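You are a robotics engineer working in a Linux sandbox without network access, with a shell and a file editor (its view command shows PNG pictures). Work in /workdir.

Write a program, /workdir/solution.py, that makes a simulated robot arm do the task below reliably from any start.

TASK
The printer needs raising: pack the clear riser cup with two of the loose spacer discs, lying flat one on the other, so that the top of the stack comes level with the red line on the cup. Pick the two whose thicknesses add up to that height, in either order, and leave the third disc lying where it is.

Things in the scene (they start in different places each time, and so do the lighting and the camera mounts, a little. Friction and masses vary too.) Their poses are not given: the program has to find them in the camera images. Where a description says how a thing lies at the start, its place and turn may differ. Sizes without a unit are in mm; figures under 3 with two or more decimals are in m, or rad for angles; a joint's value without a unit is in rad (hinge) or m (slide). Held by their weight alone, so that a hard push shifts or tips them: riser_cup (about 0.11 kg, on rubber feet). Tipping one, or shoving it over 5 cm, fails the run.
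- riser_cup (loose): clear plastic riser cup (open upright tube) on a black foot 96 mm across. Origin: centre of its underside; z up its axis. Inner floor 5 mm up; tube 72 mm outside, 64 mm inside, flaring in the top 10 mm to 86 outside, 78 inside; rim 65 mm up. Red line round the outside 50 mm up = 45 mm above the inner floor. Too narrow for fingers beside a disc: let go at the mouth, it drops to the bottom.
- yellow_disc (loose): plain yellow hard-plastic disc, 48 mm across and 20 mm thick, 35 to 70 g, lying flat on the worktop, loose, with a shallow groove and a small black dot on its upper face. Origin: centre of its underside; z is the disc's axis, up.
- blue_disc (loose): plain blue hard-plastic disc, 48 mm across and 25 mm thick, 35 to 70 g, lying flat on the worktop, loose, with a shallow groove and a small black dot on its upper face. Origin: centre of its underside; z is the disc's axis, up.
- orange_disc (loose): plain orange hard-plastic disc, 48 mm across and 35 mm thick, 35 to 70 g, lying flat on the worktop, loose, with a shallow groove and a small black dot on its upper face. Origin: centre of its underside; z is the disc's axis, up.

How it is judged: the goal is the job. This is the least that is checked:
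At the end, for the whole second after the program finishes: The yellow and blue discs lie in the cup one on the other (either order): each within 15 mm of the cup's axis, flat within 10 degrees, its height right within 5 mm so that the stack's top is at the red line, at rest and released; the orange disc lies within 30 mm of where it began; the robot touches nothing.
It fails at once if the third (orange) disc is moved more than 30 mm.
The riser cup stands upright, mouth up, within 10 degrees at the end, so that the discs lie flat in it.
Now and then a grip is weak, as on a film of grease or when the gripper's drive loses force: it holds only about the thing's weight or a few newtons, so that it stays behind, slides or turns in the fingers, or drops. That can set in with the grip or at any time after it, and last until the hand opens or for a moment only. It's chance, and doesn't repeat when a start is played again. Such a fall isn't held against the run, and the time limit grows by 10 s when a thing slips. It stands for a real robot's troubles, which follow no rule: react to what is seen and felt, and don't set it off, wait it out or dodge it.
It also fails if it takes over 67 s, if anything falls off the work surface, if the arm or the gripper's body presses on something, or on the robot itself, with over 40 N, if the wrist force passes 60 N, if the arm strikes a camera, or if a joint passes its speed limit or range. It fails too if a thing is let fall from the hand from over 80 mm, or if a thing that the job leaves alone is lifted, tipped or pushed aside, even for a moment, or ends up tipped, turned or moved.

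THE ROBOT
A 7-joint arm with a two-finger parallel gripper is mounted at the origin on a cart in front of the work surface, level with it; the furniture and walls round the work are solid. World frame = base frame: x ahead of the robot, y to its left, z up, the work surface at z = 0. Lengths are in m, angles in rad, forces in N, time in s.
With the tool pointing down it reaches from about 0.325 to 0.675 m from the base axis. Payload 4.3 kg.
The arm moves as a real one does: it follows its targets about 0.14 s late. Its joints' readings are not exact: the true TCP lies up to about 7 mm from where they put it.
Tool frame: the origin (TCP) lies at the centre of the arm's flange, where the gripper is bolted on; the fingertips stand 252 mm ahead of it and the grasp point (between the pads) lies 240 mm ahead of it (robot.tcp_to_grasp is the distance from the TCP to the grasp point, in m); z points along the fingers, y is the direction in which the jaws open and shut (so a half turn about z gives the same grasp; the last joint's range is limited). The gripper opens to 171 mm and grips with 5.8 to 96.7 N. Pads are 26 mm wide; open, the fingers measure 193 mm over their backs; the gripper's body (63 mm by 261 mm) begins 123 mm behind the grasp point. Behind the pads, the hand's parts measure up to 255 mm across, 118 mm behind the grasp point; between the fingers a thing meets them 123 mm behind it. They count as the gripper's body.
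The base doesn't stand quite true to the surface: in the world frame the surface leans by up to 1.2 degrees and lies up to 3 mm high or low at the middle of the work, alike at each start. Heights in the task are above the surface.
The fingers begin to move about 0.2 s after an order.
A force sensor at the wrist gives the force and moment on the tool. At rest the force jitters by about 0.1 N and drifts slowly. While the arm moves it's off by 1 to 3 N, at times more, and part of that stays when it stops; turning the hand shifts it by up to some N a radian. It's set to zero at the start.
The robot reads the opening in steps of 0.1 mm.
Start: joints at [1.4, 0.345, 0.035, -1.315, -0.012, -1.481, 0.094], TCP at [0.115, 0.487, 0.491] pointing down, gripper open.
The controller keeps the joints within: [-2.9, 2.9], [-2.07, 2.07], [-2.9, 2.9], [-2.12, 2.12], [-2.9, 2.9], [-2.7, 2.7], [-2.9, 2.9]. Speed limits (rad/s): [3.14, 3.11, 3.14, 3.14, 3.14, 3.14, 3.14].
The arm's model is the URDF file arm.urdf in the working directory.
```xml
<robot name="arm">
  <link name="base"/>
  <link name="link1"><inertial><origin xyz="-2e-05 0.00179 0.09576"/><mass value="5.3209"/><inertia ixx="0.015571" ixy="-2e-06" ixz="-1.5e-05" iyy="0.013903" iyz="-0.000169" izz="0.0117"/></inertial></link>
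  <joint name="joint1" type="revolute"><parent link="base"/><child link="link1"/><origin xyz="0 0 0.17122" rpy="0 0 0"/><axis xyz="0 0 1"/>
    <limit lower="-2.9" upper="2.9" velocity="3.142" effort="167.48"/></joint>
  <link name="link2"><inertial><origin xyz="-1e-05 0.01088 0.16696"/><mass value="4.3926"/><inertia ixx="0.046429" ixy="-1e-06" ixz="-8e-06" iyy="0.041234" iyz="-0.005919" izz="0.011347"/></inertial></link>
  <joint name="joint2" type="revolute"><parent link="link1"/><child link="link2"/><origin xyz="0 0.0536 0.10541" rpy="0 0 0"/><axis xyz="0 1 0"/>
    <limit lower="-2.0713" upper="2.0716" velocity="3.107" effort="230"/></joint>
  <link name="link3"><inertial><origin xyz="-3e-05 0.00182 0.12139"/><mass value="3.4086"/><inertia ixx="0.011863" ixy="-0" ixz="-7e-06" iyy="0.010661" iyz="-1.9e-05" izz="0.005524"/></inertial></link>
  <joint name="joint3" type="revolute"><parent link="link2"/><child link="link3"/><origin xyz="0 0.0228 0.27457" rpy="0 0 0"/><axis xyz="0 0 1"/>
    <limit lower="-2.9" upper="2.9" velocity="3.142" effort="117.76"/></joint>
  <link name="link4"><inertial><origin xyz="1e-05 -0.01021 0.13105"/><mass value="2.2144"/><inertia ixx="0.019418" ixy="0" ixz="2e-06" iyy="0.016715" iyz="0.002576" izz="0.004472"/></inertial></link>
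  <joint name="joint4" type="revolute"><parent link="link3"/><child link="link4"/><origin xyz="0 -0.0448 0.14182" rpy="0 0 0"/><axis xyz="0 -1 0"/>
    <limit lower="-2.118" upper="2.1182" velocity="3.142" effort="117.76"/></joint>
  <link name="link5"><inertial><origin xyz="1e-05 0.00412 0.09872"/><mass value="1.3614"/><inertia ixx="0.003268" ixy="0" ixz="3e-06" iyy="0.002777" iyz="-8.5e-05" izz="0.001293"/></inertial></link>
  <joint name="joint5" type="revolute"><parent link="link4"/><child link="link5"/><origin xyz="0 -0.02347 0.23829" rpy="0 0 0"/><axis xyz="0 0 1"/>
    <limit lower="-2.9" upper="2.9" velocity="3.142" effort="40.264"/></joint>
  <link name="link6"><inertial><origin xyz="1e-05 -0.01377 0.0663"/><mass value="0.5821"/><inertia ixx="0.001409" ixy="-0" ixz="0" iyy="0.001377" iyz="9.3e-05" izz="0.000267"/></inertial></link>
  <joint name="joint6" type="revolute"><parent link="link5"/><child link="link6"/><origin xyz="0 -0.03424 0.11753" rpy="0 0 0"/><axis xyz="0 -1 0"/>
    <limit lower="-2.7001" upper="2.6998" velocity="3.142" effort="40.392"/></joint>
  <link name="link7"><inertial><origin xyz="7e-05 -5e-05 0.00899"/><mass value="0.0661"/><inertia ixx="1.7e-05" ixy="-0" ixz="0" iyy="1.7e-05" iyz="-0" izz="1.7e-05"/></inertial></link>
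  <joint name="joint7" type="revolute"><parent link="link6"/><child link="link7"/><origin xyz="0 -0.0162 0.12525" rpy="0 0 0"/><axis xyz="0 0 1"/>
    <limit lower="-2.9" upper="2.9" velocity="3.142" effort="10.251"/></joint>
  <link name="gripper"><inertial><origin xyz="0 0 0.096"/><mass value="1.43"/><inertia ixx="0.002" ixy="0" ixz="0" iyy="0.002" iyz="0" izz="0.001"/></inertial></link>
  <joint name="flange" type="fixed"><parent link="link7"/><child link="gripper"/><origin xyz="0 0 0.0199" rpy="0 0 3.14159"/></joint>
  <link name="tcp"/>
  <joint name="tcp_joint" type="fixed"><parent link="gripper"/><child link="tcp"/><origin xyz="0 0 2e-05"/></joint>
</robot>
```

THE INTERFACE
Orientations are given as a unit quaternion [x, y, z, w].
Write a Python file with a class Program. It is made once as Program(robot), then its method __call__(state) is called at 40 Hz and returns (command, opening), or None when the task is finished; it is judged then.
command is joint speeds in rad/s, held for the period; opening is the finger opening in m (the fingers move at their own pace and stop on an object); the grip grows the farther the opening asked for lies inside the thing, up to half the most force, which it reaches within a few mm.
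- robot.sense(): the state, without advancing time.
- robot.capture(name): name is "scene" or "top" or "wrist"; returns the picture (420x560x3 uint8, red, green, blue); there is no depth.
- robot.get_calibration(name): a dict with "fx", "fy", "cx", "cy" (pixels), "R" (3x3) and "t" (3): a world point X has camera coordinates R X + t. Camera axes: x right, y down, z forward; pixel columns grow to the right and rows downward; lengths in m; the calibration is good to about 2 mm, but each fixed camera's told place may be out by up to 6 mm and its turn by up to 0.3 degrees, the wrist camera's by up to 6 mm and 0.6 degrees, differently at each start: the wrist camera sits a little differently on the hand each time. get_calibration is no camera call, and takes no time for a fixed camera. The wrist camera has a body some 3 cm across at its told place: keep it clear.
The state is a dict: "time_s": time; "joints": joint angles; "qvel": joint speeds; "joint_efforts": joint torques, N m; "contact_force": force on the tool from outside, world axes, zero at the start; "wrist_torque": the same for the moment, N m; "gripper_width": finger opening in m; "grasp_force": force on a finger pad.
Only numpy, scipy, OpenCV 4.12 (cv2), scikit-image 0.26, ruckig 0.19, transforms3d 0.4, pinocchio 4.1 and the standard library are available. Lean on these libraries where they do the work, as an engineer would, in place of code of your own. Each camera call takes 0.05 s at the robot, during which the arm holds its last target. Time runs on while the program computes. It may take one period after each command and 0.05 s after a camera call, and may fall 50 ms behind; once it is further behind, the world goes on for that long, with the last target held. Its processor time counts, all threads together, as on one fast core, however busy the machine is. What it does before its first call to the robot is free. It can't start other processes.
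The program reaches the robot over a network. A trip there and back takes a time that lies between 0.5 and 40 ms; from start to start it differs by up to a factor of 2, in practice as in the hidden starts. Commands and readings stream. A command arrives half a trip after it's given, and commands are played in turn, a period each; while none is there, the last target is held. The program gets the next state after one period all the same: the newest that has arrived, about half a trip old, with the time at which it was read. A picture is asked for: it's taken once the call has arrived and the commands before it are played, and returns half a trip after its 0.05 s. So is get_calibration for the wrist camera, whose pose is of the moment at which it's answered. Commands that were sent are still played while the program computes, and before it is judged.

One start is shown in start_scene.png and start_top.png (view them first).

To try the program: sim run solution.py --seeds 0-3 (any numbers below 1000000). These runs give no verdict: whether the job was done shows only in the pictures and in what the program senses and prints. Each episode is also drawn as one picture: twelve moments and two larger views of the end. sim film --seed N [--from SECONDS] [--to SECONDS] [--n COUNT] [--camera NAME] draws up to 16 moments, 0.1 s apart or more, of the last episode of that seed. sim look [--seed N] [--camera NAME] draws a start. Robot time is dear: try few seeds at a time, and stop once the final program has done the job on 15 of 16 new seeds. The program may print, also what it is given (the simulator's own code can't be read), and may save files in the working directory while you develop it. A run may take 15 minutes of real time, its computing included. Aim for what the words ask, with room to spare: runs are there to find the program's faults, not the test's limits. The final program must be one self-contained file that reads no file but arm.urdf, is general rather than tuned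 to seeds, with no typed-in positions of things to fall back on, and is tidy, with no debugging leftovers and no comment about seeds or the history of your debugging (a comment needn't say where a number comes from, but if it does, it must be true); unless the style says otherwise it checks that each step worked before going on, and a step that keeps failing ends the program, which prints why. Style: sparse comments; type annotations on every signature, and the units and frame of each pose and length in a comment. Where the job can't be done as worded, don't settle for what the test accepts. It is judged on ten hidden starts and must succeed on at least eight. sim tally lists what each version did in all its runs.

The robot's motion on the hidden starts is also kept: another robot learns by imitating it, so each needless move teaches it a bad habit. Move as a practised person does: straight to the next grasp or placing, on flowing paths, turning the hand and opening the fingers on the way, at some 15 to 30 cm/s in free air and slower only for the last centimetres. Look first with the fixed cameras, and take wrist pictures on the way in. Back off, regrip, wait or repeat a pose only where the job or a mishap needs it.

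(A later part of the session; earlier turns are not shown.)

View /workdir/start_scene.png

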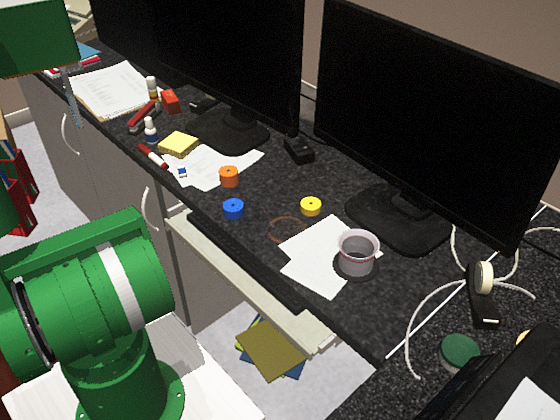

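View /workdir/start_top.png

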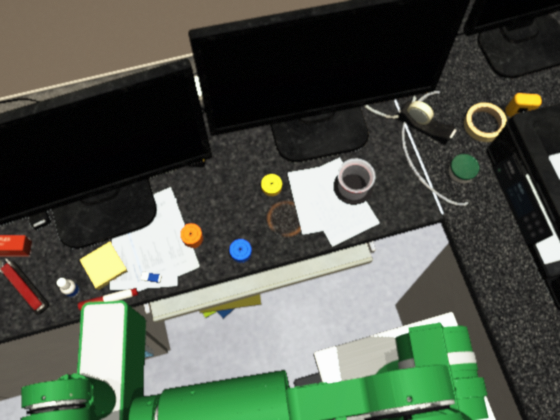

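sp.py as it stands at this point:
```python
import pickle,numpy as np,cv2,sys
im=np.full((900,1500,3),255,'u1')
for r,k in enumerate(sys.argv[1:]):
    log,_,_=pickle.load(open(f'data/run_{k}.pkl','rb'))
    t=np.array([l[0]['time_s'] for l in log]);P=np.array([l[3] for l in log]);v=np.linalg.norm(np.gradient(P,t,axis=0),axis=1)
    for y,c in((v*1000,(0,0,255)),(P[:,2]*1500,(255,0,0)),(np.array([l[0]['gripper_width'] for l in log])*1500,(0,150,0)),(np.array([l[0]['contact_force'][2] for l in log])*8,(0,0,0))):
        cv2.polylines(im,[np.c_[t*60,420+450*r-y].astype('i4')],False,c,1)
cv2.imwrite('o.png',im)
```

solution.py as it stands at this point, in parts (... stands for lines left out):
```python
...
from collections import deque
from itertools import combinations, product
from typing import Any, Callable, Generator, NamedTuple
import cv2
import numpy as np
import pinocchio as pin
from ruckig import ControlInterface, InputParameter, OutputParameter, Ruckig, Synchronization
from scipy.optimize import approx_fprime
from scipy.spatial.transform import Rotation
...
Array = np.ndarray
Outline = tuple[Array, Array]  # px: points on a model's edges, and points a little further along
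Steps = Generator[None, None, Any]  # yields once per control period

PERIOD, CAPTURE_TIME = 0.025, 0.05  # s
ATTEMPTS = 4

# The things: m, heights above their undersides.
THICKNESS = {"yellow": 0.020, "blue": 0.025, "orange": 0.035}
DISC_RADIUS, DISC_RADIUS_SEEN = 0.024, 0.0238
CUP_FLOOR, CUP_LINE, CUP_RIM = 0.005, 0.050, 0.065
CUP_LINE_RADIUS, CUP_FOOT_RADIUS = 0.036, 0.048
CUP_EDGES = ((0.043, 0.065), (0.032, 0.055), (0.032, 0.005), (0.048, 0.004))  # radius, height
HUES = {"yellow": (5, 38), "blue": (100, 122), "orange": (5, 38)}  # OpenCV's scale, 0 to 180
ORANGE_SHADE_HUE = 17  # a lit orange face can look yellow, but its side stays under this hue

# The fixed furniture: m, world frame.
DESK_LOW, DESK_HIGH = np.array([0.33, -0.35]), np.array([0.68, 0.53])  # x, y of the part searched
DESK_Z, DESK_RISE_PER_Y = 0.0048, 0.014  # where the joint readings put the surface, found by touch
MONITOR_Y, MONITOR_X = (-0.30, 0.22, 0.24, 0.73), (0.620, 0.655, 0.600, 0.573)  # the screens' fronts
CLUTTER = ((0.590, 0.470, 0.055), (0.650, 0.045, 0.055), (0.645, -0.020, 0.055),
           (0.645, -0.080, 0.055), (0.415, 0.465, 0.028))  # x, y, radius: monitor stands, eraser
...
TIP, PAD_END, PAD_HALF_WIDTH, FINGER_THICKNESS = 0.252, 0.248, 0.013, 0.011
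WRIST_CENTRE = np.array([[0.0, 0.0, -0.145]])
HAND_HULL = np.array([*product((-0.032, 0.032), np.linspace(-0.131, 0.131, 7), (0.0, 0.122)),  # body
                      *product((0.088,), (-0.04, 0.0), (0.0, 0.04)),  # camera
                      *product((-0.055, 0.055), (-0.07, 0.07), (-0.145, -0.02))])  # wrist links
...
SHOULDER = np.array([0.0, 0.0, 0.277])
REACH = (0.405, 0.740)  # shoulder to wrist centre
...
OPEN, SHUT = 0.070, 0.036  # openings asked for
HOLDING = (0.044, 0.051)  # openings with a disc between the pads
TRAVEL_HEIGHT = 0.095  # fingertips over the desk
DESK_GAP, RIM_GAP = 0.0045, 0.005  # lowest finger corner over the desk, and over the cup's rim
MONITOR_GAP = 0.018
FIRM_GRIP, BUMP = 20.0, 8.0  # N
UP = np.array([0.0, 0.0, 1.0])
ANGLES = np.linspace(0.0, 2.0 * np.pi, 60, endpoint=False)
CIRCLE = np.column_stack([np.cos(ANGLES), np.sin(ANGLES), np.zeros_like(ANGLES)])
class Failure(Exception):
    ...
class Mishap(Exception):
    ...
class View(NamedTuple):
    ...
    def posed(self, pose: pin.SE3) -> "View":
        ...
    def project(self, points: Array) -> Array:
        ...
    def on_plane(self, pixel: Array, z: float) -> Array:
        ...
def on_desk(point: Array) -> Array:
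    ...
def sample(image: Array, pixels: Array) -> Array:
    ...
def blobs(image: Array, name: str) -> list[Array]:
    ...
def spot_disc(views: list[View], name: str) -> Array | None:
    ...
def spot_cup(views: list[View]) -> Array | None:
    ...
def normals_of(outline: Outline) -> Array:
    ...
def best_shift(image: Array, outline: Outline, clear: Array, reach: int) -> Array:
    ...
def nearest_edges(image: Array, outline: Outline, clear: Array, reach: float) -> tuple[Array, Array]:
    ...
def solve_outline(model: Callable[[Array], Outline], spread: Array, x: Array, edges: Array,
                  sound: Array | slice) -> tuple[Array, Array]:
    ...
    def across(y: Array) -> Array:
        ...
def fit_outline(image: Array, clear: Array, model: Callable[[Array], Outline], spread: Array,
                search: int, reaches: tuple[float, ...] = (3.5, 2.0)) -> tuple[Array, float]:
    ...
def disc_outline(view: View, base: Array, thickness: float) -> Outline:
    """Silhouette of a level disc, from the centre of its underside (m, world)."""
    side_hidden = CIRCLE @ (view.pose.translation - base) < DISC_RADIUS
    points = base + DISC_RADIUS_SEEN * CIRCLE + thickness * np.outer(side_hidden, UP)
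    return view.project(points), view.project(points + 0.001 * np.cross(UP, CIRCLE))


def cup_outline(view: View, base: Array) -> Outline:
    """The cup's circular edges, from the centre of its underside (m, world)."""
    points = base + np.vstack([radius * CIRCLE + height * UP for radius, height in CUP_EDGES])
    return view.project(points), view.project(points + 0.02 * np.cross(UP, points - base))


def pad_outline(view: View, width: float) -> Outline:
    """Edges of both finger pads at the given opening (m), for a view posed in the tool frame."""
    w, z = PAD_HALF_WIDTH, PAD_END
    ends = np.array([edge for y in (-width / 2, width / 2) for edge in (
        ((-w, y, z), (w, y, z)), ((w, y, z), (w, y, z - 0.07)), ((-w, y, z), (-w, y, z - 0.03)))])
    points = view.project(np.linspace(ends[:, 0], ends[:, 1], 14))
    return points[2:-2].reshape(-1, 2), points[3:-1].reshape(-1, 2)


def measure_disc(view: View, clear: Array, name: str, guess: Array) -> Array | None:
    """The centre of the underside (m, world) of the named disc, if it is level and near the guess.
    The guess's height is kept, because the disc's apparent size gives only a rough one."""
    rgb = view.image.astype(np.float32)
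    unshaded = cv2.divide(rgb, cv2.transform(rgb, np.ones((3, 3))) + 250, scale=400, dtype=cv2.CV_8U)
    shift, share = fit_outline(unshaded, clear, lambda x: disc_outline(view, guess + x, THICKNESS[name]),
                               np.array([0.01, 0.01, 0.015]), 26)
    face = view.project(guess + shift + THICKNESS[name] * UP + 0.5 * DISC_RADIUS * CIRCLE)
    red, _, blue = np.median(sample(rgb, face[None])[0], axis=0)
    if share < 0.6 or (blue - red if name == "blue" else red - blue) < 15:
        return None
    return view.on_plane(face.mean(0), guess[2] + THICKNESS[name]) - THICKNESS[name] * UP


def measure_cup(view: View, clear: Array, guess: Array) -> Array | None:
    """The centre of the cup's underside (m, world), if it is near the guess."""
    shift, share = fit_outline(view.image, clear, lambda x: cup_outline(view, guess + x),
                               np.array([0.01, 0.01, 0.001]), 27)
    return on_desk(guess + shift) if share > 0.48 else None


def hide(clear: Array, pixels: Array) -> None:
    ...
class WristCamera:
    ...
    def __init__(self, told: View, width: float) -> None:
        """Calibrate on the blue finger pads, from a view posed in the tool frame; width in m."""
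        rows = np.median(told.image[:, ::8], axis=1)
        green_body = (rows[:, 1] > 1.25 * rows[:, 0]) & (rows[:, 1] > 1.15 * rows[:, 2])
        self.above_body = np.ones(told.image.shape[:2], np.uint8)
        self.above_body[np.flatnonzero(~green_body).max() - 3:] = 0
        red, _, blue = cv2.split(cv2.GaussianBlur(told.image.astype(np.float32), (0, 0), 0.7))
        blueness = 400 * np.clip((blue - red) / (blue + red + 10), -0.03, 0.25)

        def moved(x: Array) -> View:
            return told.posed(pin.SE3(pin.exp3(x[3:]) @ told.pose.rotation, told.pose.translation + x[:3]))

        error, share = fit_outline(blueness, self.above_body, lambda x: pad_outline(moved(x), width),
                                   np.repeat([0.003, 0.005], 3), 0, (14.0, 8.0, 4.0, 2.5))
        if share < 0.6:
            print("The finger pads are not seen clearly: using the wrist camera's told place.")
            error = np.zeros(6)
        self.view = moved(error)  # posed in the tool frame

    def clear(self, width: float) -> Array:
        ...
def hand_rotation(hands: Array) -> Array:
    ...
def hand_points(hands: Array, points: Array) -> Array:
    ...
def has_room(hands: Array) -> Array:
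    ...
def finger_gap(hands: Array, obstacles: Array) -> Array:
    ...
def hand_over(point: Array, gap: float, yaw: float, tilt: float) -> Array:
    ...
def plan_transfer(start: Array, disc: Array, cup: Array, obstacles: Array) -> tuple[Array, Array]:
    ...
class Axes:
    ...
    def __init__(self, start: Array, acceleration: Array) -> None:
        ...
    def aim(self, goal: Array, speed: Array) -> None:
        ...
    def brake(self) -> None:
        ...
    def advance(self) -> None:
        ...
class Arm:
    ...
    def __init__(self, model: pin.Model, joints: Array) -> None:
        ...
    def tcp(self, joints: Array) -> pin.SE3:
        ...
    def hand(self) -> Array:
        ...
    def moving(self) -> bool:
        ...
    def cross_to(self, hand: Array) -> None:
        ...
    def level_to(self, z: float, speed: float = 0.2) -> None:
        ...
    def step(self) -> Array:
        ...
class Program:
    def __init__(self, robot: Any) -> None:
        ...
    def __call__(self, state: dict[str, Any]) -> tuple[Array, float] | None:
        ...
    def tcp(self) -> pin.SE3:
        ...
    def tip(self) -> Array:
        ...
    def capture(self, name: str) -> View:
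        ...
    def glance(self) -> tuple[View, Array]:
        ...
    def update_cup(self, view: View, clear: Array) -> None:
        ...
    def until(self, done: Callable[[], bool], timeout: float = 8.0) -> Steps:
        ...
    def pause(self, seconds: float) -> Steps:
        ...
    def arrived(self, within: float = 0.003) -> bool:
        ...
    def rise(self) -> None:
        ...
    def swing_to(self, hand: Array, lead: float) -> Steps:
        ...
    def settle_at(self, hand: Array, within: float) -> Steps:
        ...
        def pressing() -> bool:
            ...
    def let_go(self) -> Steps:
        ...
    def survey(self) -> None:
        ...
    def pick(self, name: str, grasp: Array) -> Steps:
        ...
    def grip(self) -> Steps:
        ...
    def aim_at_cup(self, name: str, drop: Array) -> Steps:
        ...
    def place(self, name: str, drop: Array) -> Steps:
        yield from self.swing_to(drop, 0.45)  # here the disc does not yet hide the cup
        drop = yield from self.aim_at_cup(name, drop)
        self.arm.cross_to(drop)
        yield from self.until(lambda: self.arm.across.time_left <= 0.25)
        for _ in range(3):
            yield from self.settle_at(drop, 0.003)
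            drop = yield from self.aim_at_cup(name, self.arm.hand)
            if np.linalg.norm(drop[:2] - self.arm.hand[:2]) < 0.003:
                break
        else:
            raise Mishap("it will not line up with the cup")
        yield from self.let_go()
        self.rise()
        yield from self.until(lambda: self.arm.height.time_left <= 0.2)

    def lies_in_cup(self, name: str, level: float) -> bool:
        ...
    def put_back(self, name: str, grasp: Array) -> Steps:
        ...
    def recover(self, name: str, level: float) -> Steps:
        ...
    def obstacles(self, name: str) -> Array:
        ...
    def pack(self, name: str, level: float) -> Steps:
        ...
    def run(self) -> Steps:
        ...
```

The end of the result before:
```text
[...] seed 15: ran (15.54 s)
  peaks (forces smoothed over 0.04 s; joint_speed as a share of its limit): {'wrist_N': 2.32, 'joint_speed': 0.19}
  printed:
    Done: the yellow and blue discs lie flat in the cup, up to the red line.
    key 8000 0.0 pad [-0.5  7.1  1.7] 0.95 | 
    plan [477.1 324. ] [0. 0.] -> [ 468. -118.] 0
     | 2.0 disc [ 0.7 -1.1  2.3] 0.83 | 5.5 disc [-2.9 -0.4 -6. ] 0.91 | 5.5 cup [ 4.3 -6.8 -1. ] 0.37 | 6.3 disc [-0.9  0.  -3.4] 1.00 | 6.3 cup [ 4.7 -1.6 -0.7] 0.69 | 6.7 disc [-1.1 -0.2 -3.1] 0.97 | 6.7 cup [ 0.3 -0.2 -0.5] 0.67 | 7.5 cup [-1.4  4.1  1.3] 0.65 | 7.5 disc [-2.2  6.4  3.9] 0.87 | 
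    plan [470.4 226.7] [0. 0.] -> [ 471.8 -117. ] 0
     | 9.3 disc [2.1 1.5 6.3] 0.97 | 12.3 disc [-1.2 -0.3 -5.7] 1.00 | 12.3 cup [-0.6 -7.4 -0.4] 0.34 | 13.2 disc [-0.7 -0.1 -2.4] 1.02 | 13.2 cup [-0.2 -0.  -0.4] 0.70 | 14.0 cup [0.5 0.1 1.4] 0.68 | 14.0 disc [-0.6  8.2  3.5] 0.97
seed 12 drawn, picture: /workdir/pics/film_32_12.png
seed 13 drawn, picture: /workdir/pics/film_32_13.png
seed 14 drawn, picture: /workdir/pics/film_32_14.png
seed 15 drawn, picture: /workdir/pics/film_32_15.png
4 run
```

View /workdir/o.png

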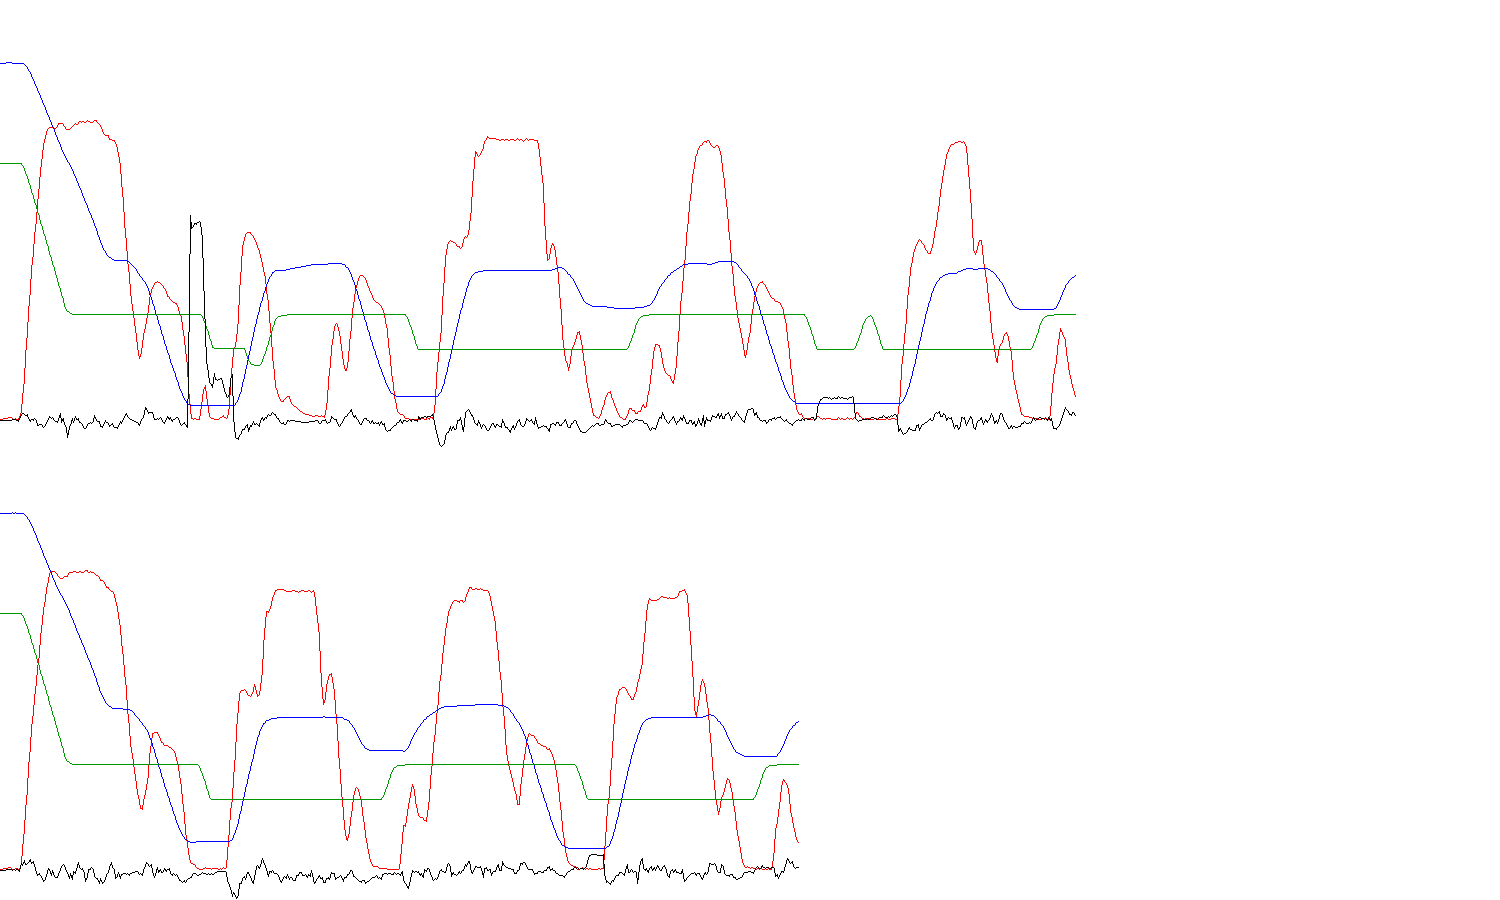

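```bash
cd /workdir; cp solution.py old.py; python - <<'E'
s=open('solution.py').read()
a=s.index('def cup_outline');b=s.index('def pad_outline')
s=s[:a]+'''def cup_edges(eye: Array) -> Array:
    """Points on the cup's circular edges that its wall does not cover from `eye` (m, cup frame)."""

    def off_axis(points: Array, height: float) -> Array:
        crossing = points + (eye - points) * (height - points[:, 2:]) / (eye[2] - points[:, 2:])
        return np.linalg.norm(crossing[:, :2], axis=1)

    rim, throat, floor, foot = (radius * CIRCLE + height * UP for radius, height in (
        (CUP_RIM_RADIUS, CUP_RIM), (CUP_BORE_RADIUS, CUP_THROAT),
        (CUP_BORE_RADIUS, CUP_FLOOR), (CUP_FOOT_RADIUS, CUP_FOOT)))
    beside = (off_axis(foot, CUP_RIM) > CUP_RIM_RADIUS) & (off_axis(foot, CUP_RIM / 2) > CUP_LINE_RADIUS)
    return np.vstack([rim, throat, floor[off_axis(floor, CUP_THROAT) < CUP_BORE_RADIUS], foot[beside]])


'''+s[b:]
a=s.index('    shift, share = fit_outline(view.image, clear, lambda x: cup_outline');b=s.index('    return on_desk(guess + shift)')
s=s[:a]+'''    edges = cup_edges(view.pose.translation - guess)
    further = edges + 0.02 * np.cross(UP, edges)

    def outline(x: Array) -> Outline:
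        return view.project(guess + x + edges), view.project(guess + x + further)

    shift, share = fit_outline(view.image, clear, outline, np.array([0.01, 0.01, 0.001]), 27)
'''+s[b:]
a=s.index('CUP_FLOOR, CUP_LINE');b=s.index('HUES =')
s=s[:a]+'''CUP_FOOT, CUP_FLOOR, CUP_LINE, CUP_THROAT, CUP_RIM = 0.004, 0.005, 0.050, 0.055, 0.065
CUP_BORE_RADIUS, CUP_LINE_RADIUS, CUP_RIM_RADIUS, CUP_FOOT_RADIUS = 0.032, 0.036, 0.043, 0.048
'''+s[b:]
s=s.replace("self.arm.hand[:2]) < 0.003:","self.arm.hand[:2]) < 0.004:")
open('solution.py','w').write(s)
E
cat > t6.py <<'E'
import solution as S, old, pickle,glob,numpy as np,pinocchio as pin,cv2
from scipy.optimize import least_squares
np.set_printoptions(precision=1,suppress=True,linewidth=170)
rng=np.random.default_rng(0);f0=S.fit_outline;L=[];T=[]
def f(im,c,m,*a):
    r=f0(im,c,m,*a);L[:]=[*r,m(r[0])[0]];return r
S.fit_outline=f
for k in (84288,97248,19680,94336,25696,8000,99904,34784):
    log,fits,views=pickle.load(open(f'data/run_{k}.pkl','rb'))
    for t,kind,im,clear,o,x,s in fits:
        if kind!='cup':continue
        v=[S.View(a[1],a[2],a[3],pin.SE3(a[4])) for a in views if a[1] is im][0]
        p=least_squares(lambda p:(old.cup_outline(v,p)[0]-o).ravel(),v.on_plane(o.mean(0),.0)).x-x;R=[]
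        for j in range(6):
            g=S.on_desk(p+rng.uniform(-.007,.007,3));S.measure_cup(v,clear,g);R.append([*(g+L[0]-p)[:2]*1e3,L[1]])
        R=np.array(R);print(k,f'{t:.1f} old',x[:2]*1e3,f'{s:.2f} new',np.median(R[:,:2],0),np.ptp(R[:,:2],axis=0),f'{R[:,2].min():.2f}-{R[:,2].max():.2f}')
        if .25<s<.48:
            a=cv2.resize(im,None,fx=3,fy=3)
            for q in L[2]: cv2.circle(a,tuple((q*3+1).round().astype(int).tolist()),1,(0,255,0),-1)
            T.append(a[400:930,1000:1600])
cv2.imwrite('o.png',np.vstack([np.hstack(T[:2]),np.hstack(T[-2:])])[...,::-1])
E
python t6.py
```

View /workdir/o.png

```text
84288 4.9 old [-15.7  20.2] 0.12 new [-15.5  22.9] [ 0.1 12.5] 0.17-0.19
84288 5.0 old [-16.4  21.2] 0.12 new [-16.2  18.9] [0.2 5. ] 0.17-0.18
84288 9.0 old [ 1.  -4.9] 0.45 new [ 1.  -4.9] [0.1 0.1] 0.56-0.59
84288 9.8 old [ 0.2 -4.4] 0.64 new [ 0.2 -4.4] [0. 0.] 0.77-0.79
84288 10.2 old [-0.  -0.3] 0.58 new [-0.  -0.3] [0.1 0.1] 0.75-0.78
84288 10.9 old [-1.1  3.6] 0.66 new [-1.1  3.6] [0.  0.1] 0.79-0.81
84288 16.1 old [ 0.8 -0.1] 0.44 new [ 0.8 -0.1] [0.1 0.1] 0.51-0.58
84288 16.9 old [0.1 0.4] 0.62 new [0.1 0.4] [0.1 0. ] 0.71-0.73
84288 17.7 old [ 0.3 -0.1] 0.59 new [ 0.3 -0.1] [0. 0.] 0.70-0.71
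97248 5.2 old [ 3.7 -0.8] 0.59 new [ 3.7 -0.8] [0.1 0. ] 0.65-0.68
97248 6.1 old [ 0.3 -1. ] 0.70 new [ 0.3 -1.1] [0.  0.1] 0.88-0.90
97248 6.8 old [-0.1  2.9] 0.69 new [-0.1  3. ] [0. 0.] 0.85-0.86
97248 11.4 old [ 0.3 -1.5] 0.68 new [ 0.3 -1.5] [0.1 0.1] 0.81-0.87
97248 12.3 old [-0.4  1.6] 0.80 new [-0.4  1.6] [0.  0.1] 0.88-0.92
97248 13.1 old [0.1 0. ] 0.66 new [0.1 0. ] [0. 0.] 0.74-0.77
19680 5.0 old [ 3.4 -0.3] 0.64 new [ 3.3 -0.3] [0.  0.1] 0.80-0.83
19680 5.8 old [ 0.2 -0.9] 0.76 new [ 0.2 -0.9] [0.  0.1] 0.85-0.88
19680 6.6 old [-1.1  4.9] 0.74 new [-1.1  4.9] [0. 0.] 0.85-0.87
19680 9.9 old [-0.5  1.2] 0.38 new [-0.6  1.2] [0.1 0.1] 0.46-0.53
19680 10.7 old [-0.3 -0.1] 0.73 new [-0.3 -0.1] [0.  0.1] 0.86-0.91
19680 11.5 old [ 0.  -0.1] 0.67 new [ 0.  -0.1] [0. 0.] 0.77-0.81
94336 4.9 old [ 1.4 -0.2] 0.59 new [ 1.4 -0.1] [0. 0.] 0.70-0.74
94336 5.8 old [-0.1 -0.8] 0.76 new [-0.  -0.8] [0.  0.1] 0.87-0.94
94336 6.5 old [-0.6  2.9] 0.66 new [-0.6  2.9] [0. 0.] 0.75-0.77
94336 10.1 old [0.4 0.7] 0.69 new [0.4 0.7] [0.  0.1] 0.79-0.85
94336 10.3 old [ 0.1 -0.1] 0.67 new [ 0.  -0.1] [0.  0.2] 0.78-0.82
94336 13.2 old [ 1.2 -2.2] 0.67 new [ 1.2 -2.2] [0. 0.] 0.79-0.86
94336 14.1 old [-1.8  1.7] 0.68 new [-1.8  1.7] [0.  0.1] 0.77-0.87
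94336 14.4 old [-0.2 -0.1] 0.68 new [-0.1 -0. ] [0.  0.1] 0.79-0.82
94336 15.2 old [0.3 0. ] 0.72 new [0.3 0. ] [0. 0.] 0.81-0.85
25696 5.3 old [1.5 1.8] 0.69 new [1.5 1.7] [0.  0.1] 0.78-0.83
25696 6.2 old [0.8 1.8] 0.74 new [0.8 1.6] [0.1 0.1] 0.79-0.87
25696 6.8 old [3.6 1.2] 0.67 new [3.5 1. ] [0. 0.] 0.74-0.77
25696 10.9 old [ 0.5 -1.5] 0.70 new [ 0.6 -1.4] [0.1 0.1] 0.80-0.85
25696 11.7 old [-0.  -0.9] 0.70 new [-0.1 -1. ] [0.1 0.1] 0.84-0.88
25696 12.5 old [-0.2  0.4] 0.61 new [-0.2  0.3] [0. 0.] 0.70-0.73
8000 5.5 old [ 4.3 -6.8] 0.37 new [ 4.7 -2.2] [0.2 0.2] 0.55-0.57
8000 6.3 old [ 4.7 -1.6] 0.69 new [ 4.6 -1.6] [0. 0.] 0.71-0.74
8000 6.7 old [ 0.3 -0.2] 0.67 new [ 0.3 -0.3] [0. 0.] 0.72-0.74
8000 7.5 old [-1.4  4.1] 0.65 new [-1.4  4.1] [0. 0.] 0.72-0.74
8000 12.3 old [-0.6 -7.4] 0.34 new [ 0.  -2.9] [0.5 4.6] 0.41-0.49
8000 13.2 old [-0.2 -0. ] 0.70 new [-0.2 -0. ] [0. 0.] 0.73-0.76
8000 14.0 old [0.5 0.1] 0.68 new [0.4 0.1] [0. 0.] 0.78-0.80
99904 5.7 old [ 3.5 -0.6] 0.77 new [ 3.6 -0.5] [0. 0.] 0.88-0.90
99904 5.9 old [-0.  0.] 0.78 new [0.  0.1] [0. 0.] 0.88-0.90
99904 10.4 old [ 2.2 -2. ] 0.67 new [ 2.2 -2. ] [0. 0.] 0.82-0.83
99904 11.1 old [-0.3 -0.6] 0.70 new [-0.3 -0.5] [0. 0.] 0.80-0.82
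99904 11.8 old [0.1 0.1] 0.68 new [0.1 0.1] [0. 0.] 0.80-0.83
99904 17.0 old [-2.1 -1.6] 0.73 new [-2.1 -1.6] [0. 0.] 0.90-0.91
99904 17.1 old [ 0. -0.] 0.75 new [ 0. -0.] [0. 0.] 0.92-0.93
99904 21.2 old [0.1 0.5] 0.74 new [0.  0.5] [0. 0.] 0.86-0.88
99904 21.8 old [-0.2 -0.4] 0.78 new [-0.2 -0.3] [0. 0.] 0.84-0.88
99904 22.6 old [0.1 0.2] 0.67 new [0.1 0.2] [0. 0.] 0.77-0.81
34784 6.0 old [1.  2.8] 0.73 new [1.  2.8] [0. 0.] 0.86-0.88
34784 6.2 old [-0.1  0. ] 0.72 new [-0.2  0. ] [0. 0.] 0.86-0.88
34784 10.8 old [ 0.4 -3.5] 0.65 new [ 0.4 -3.5] [0.1 0. ] 0.80-0.82
34784 11.4 old [-0.5 -0.2] 0.70 new [-0.5 -0.2] [0.1 0. ] 0.76-0.77
34784 12.2 old [ 1.1 -0.5] 0.71 new [ 1.  -0.5] [0. 0.] 0.85-0.86
34784 16.4 old [-0.3 -1.3] 0.72 new [-0.4 -1.3] [0. 0.] 0.83-0.86
34784 16.5 old [-0.1  0.1] 0.72 new [-0.   0.1] [0. 0.] 0.84-0.86
34784 20.2 old [ 0.3 -0.4] 0.75 new [ 0.3 -0.5] [0.  0.1] 0.87-0.90
34784 20.9 old [-0.6  0.3] 0.63 new [-0.6  0.3] [0. 0.] 0.77-0.78
34784 21.6 old [0.2 0.3] 0.63 new [0.2 0.3] [0. 0.] 0.75-0.76
```

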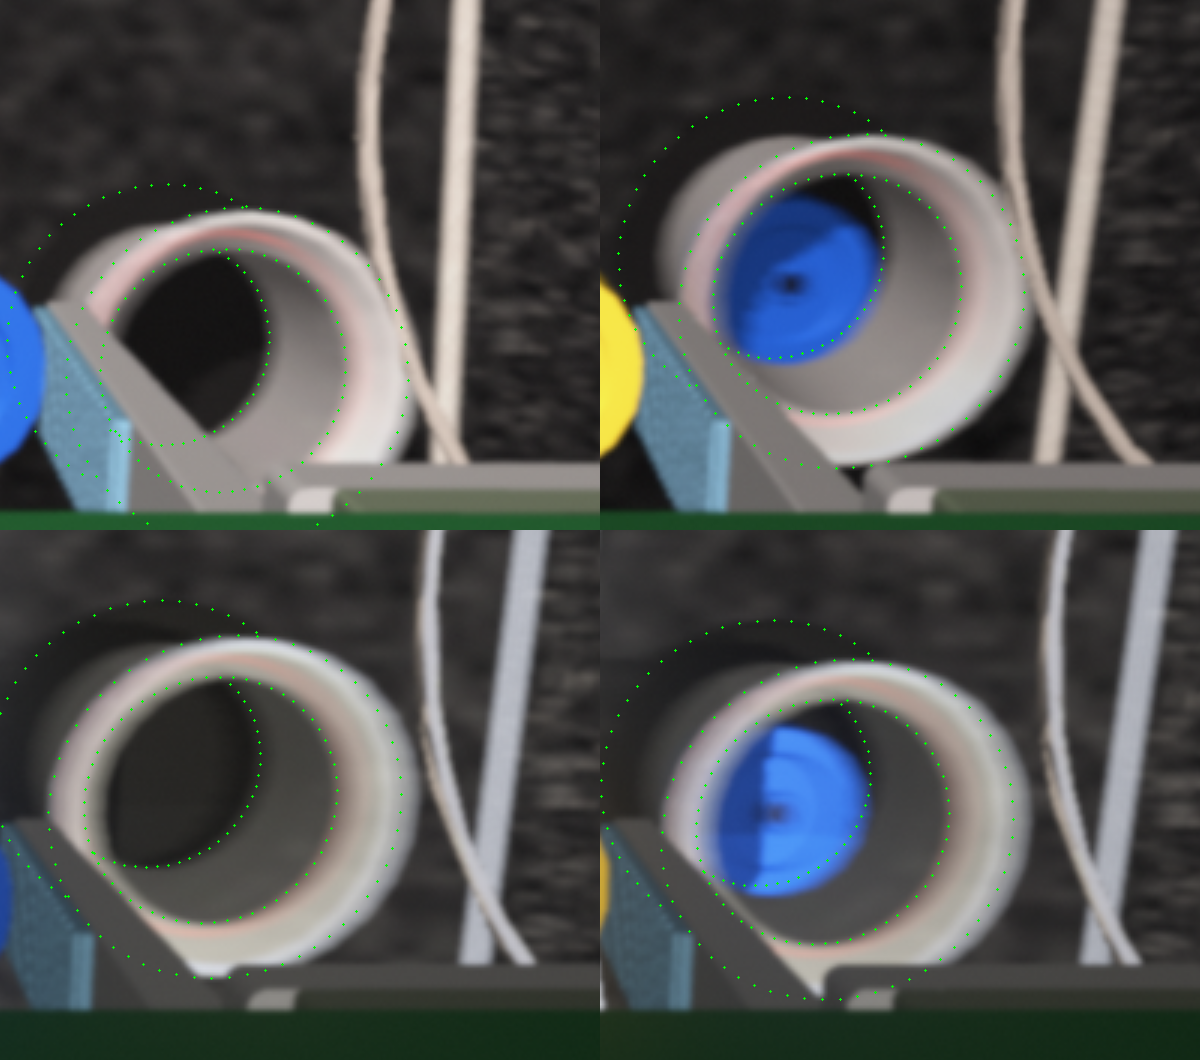

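```bash
cd /workdir; python - <<'E'
s=open('solution.py').read()
def rep(a,b):
    global s
    assert s.count(a)==1,a
    s=s.replace(a,b)
rep("share > 0.48","share > 0.5")
rep("red - blue) < 15","red - blue) < 45")
rep("= 0.024, 0.0238","= 0.024, 0.0238  # its faceted edge looks a little smaller")
rep('''np.ones(told.image.shape[:2], np.uint8)
        self.above_body[np.flatnonzero(~green_body).max() - 3:] = 0''','''np.zeros(told.image.shape[:2], np.uint8)
        self.above_body[2:np.flatnonzero(~green_body).max() - 3, 2:-2] = 1''')
open('solution.py','w').write(s)
E
python -m pyflakes solution.py 2>&1 | head; sim run solution.py --seeds 100-107
```

```text
seed 100: ran (14.73 s)
  peaks (forces smoothed over 0.04 s; joint_speed as a share of its limit): {'wrist_N': 2.4, 'joint_speed': 0.22}
  printed:
    Done: the yellow and blue discs lie flat in the cup, up to the red line.
seed 101: ran (14.65 s)
  peaks (forces smoothed over 0.04 s; joint_speed as a share of its limit): {'wrist_N': 2.31, 'joint_speed': 0.27}
  printed:
    Done: the yellow and blue discs lie flat in the cup, up to the red line.
seed 102: ran (13.26 s)
  peaks (forces smoothed over 0.04 s; joint_speed as a share of its limit): {'wrist_N': 2.26, 'joint_speed': 0.24}
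  printed:
    Done: the yellow and blue discs lie flat in the cup, up to the red line.
seed 103: ran (1.47 s)
  peaks (forces smoothed over 0.04 s; joint_speed as a share of its limit): {'wrist_N': 0.02, 'joint_speed': 0.0}
  printed:
    Stopped: not seen on the desk: cup.
seed 104: ran (13.12 s)
  peaks (forces smoothed over 0.04 s; joint_speed as a share of its limit): {'wrist_N': 2.35, 'joint_speed': 0.18}
  printed:
    Done: the yellow and blue discs lie flat in the cup, up to the red line.
seed 105: ran (12.99 s)
  peaks (forces smoothed over 0.04 s; joint_speed as a share of its limit): {'wrist_N': 2.28, 'joint_speed': 0.18}
  printed:
    Done: the yellow and blue discs lie flat in the cup, up to the red line.
seed 106: ran (14.01 s)
  peaks (forces smoothed over 0.04 s; joint_speed as a share of its limit): {'wrist_N': 2.28, 'joint_speed': 0.24}
  printed:
    Done: the yellow and blue discs lie flat in the cup, up to the red line.
seed 107: ran (14.27 s)
  peaks (forces smoothed over 0.04 s; joint_speed as a share of its limit): {'wrist_N': 2.16, 'joint_speed': 0.2}
  printed:
    Done: the yellow and blue discs lie flat in the cup, up to the red line.
seed 100 drawn, picture: /workdir/pics/film_40_100.png
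seed 101 drawn, picture: /workdir/pics/film_40_101.png
seed 102 drawn, picture: /workdir/pics/film_40_102.png
seed 104 drawn, picture: /workdir/pics/film_40_104.png
seed 105 drawn, picture: /workdir/pics/film_40_105.png
seed 106 drawn, picture: /workdir/pics/film_40_106.png
seed 107 drawn, picture: /workdir/pics/film_40_107.png
8 run
```

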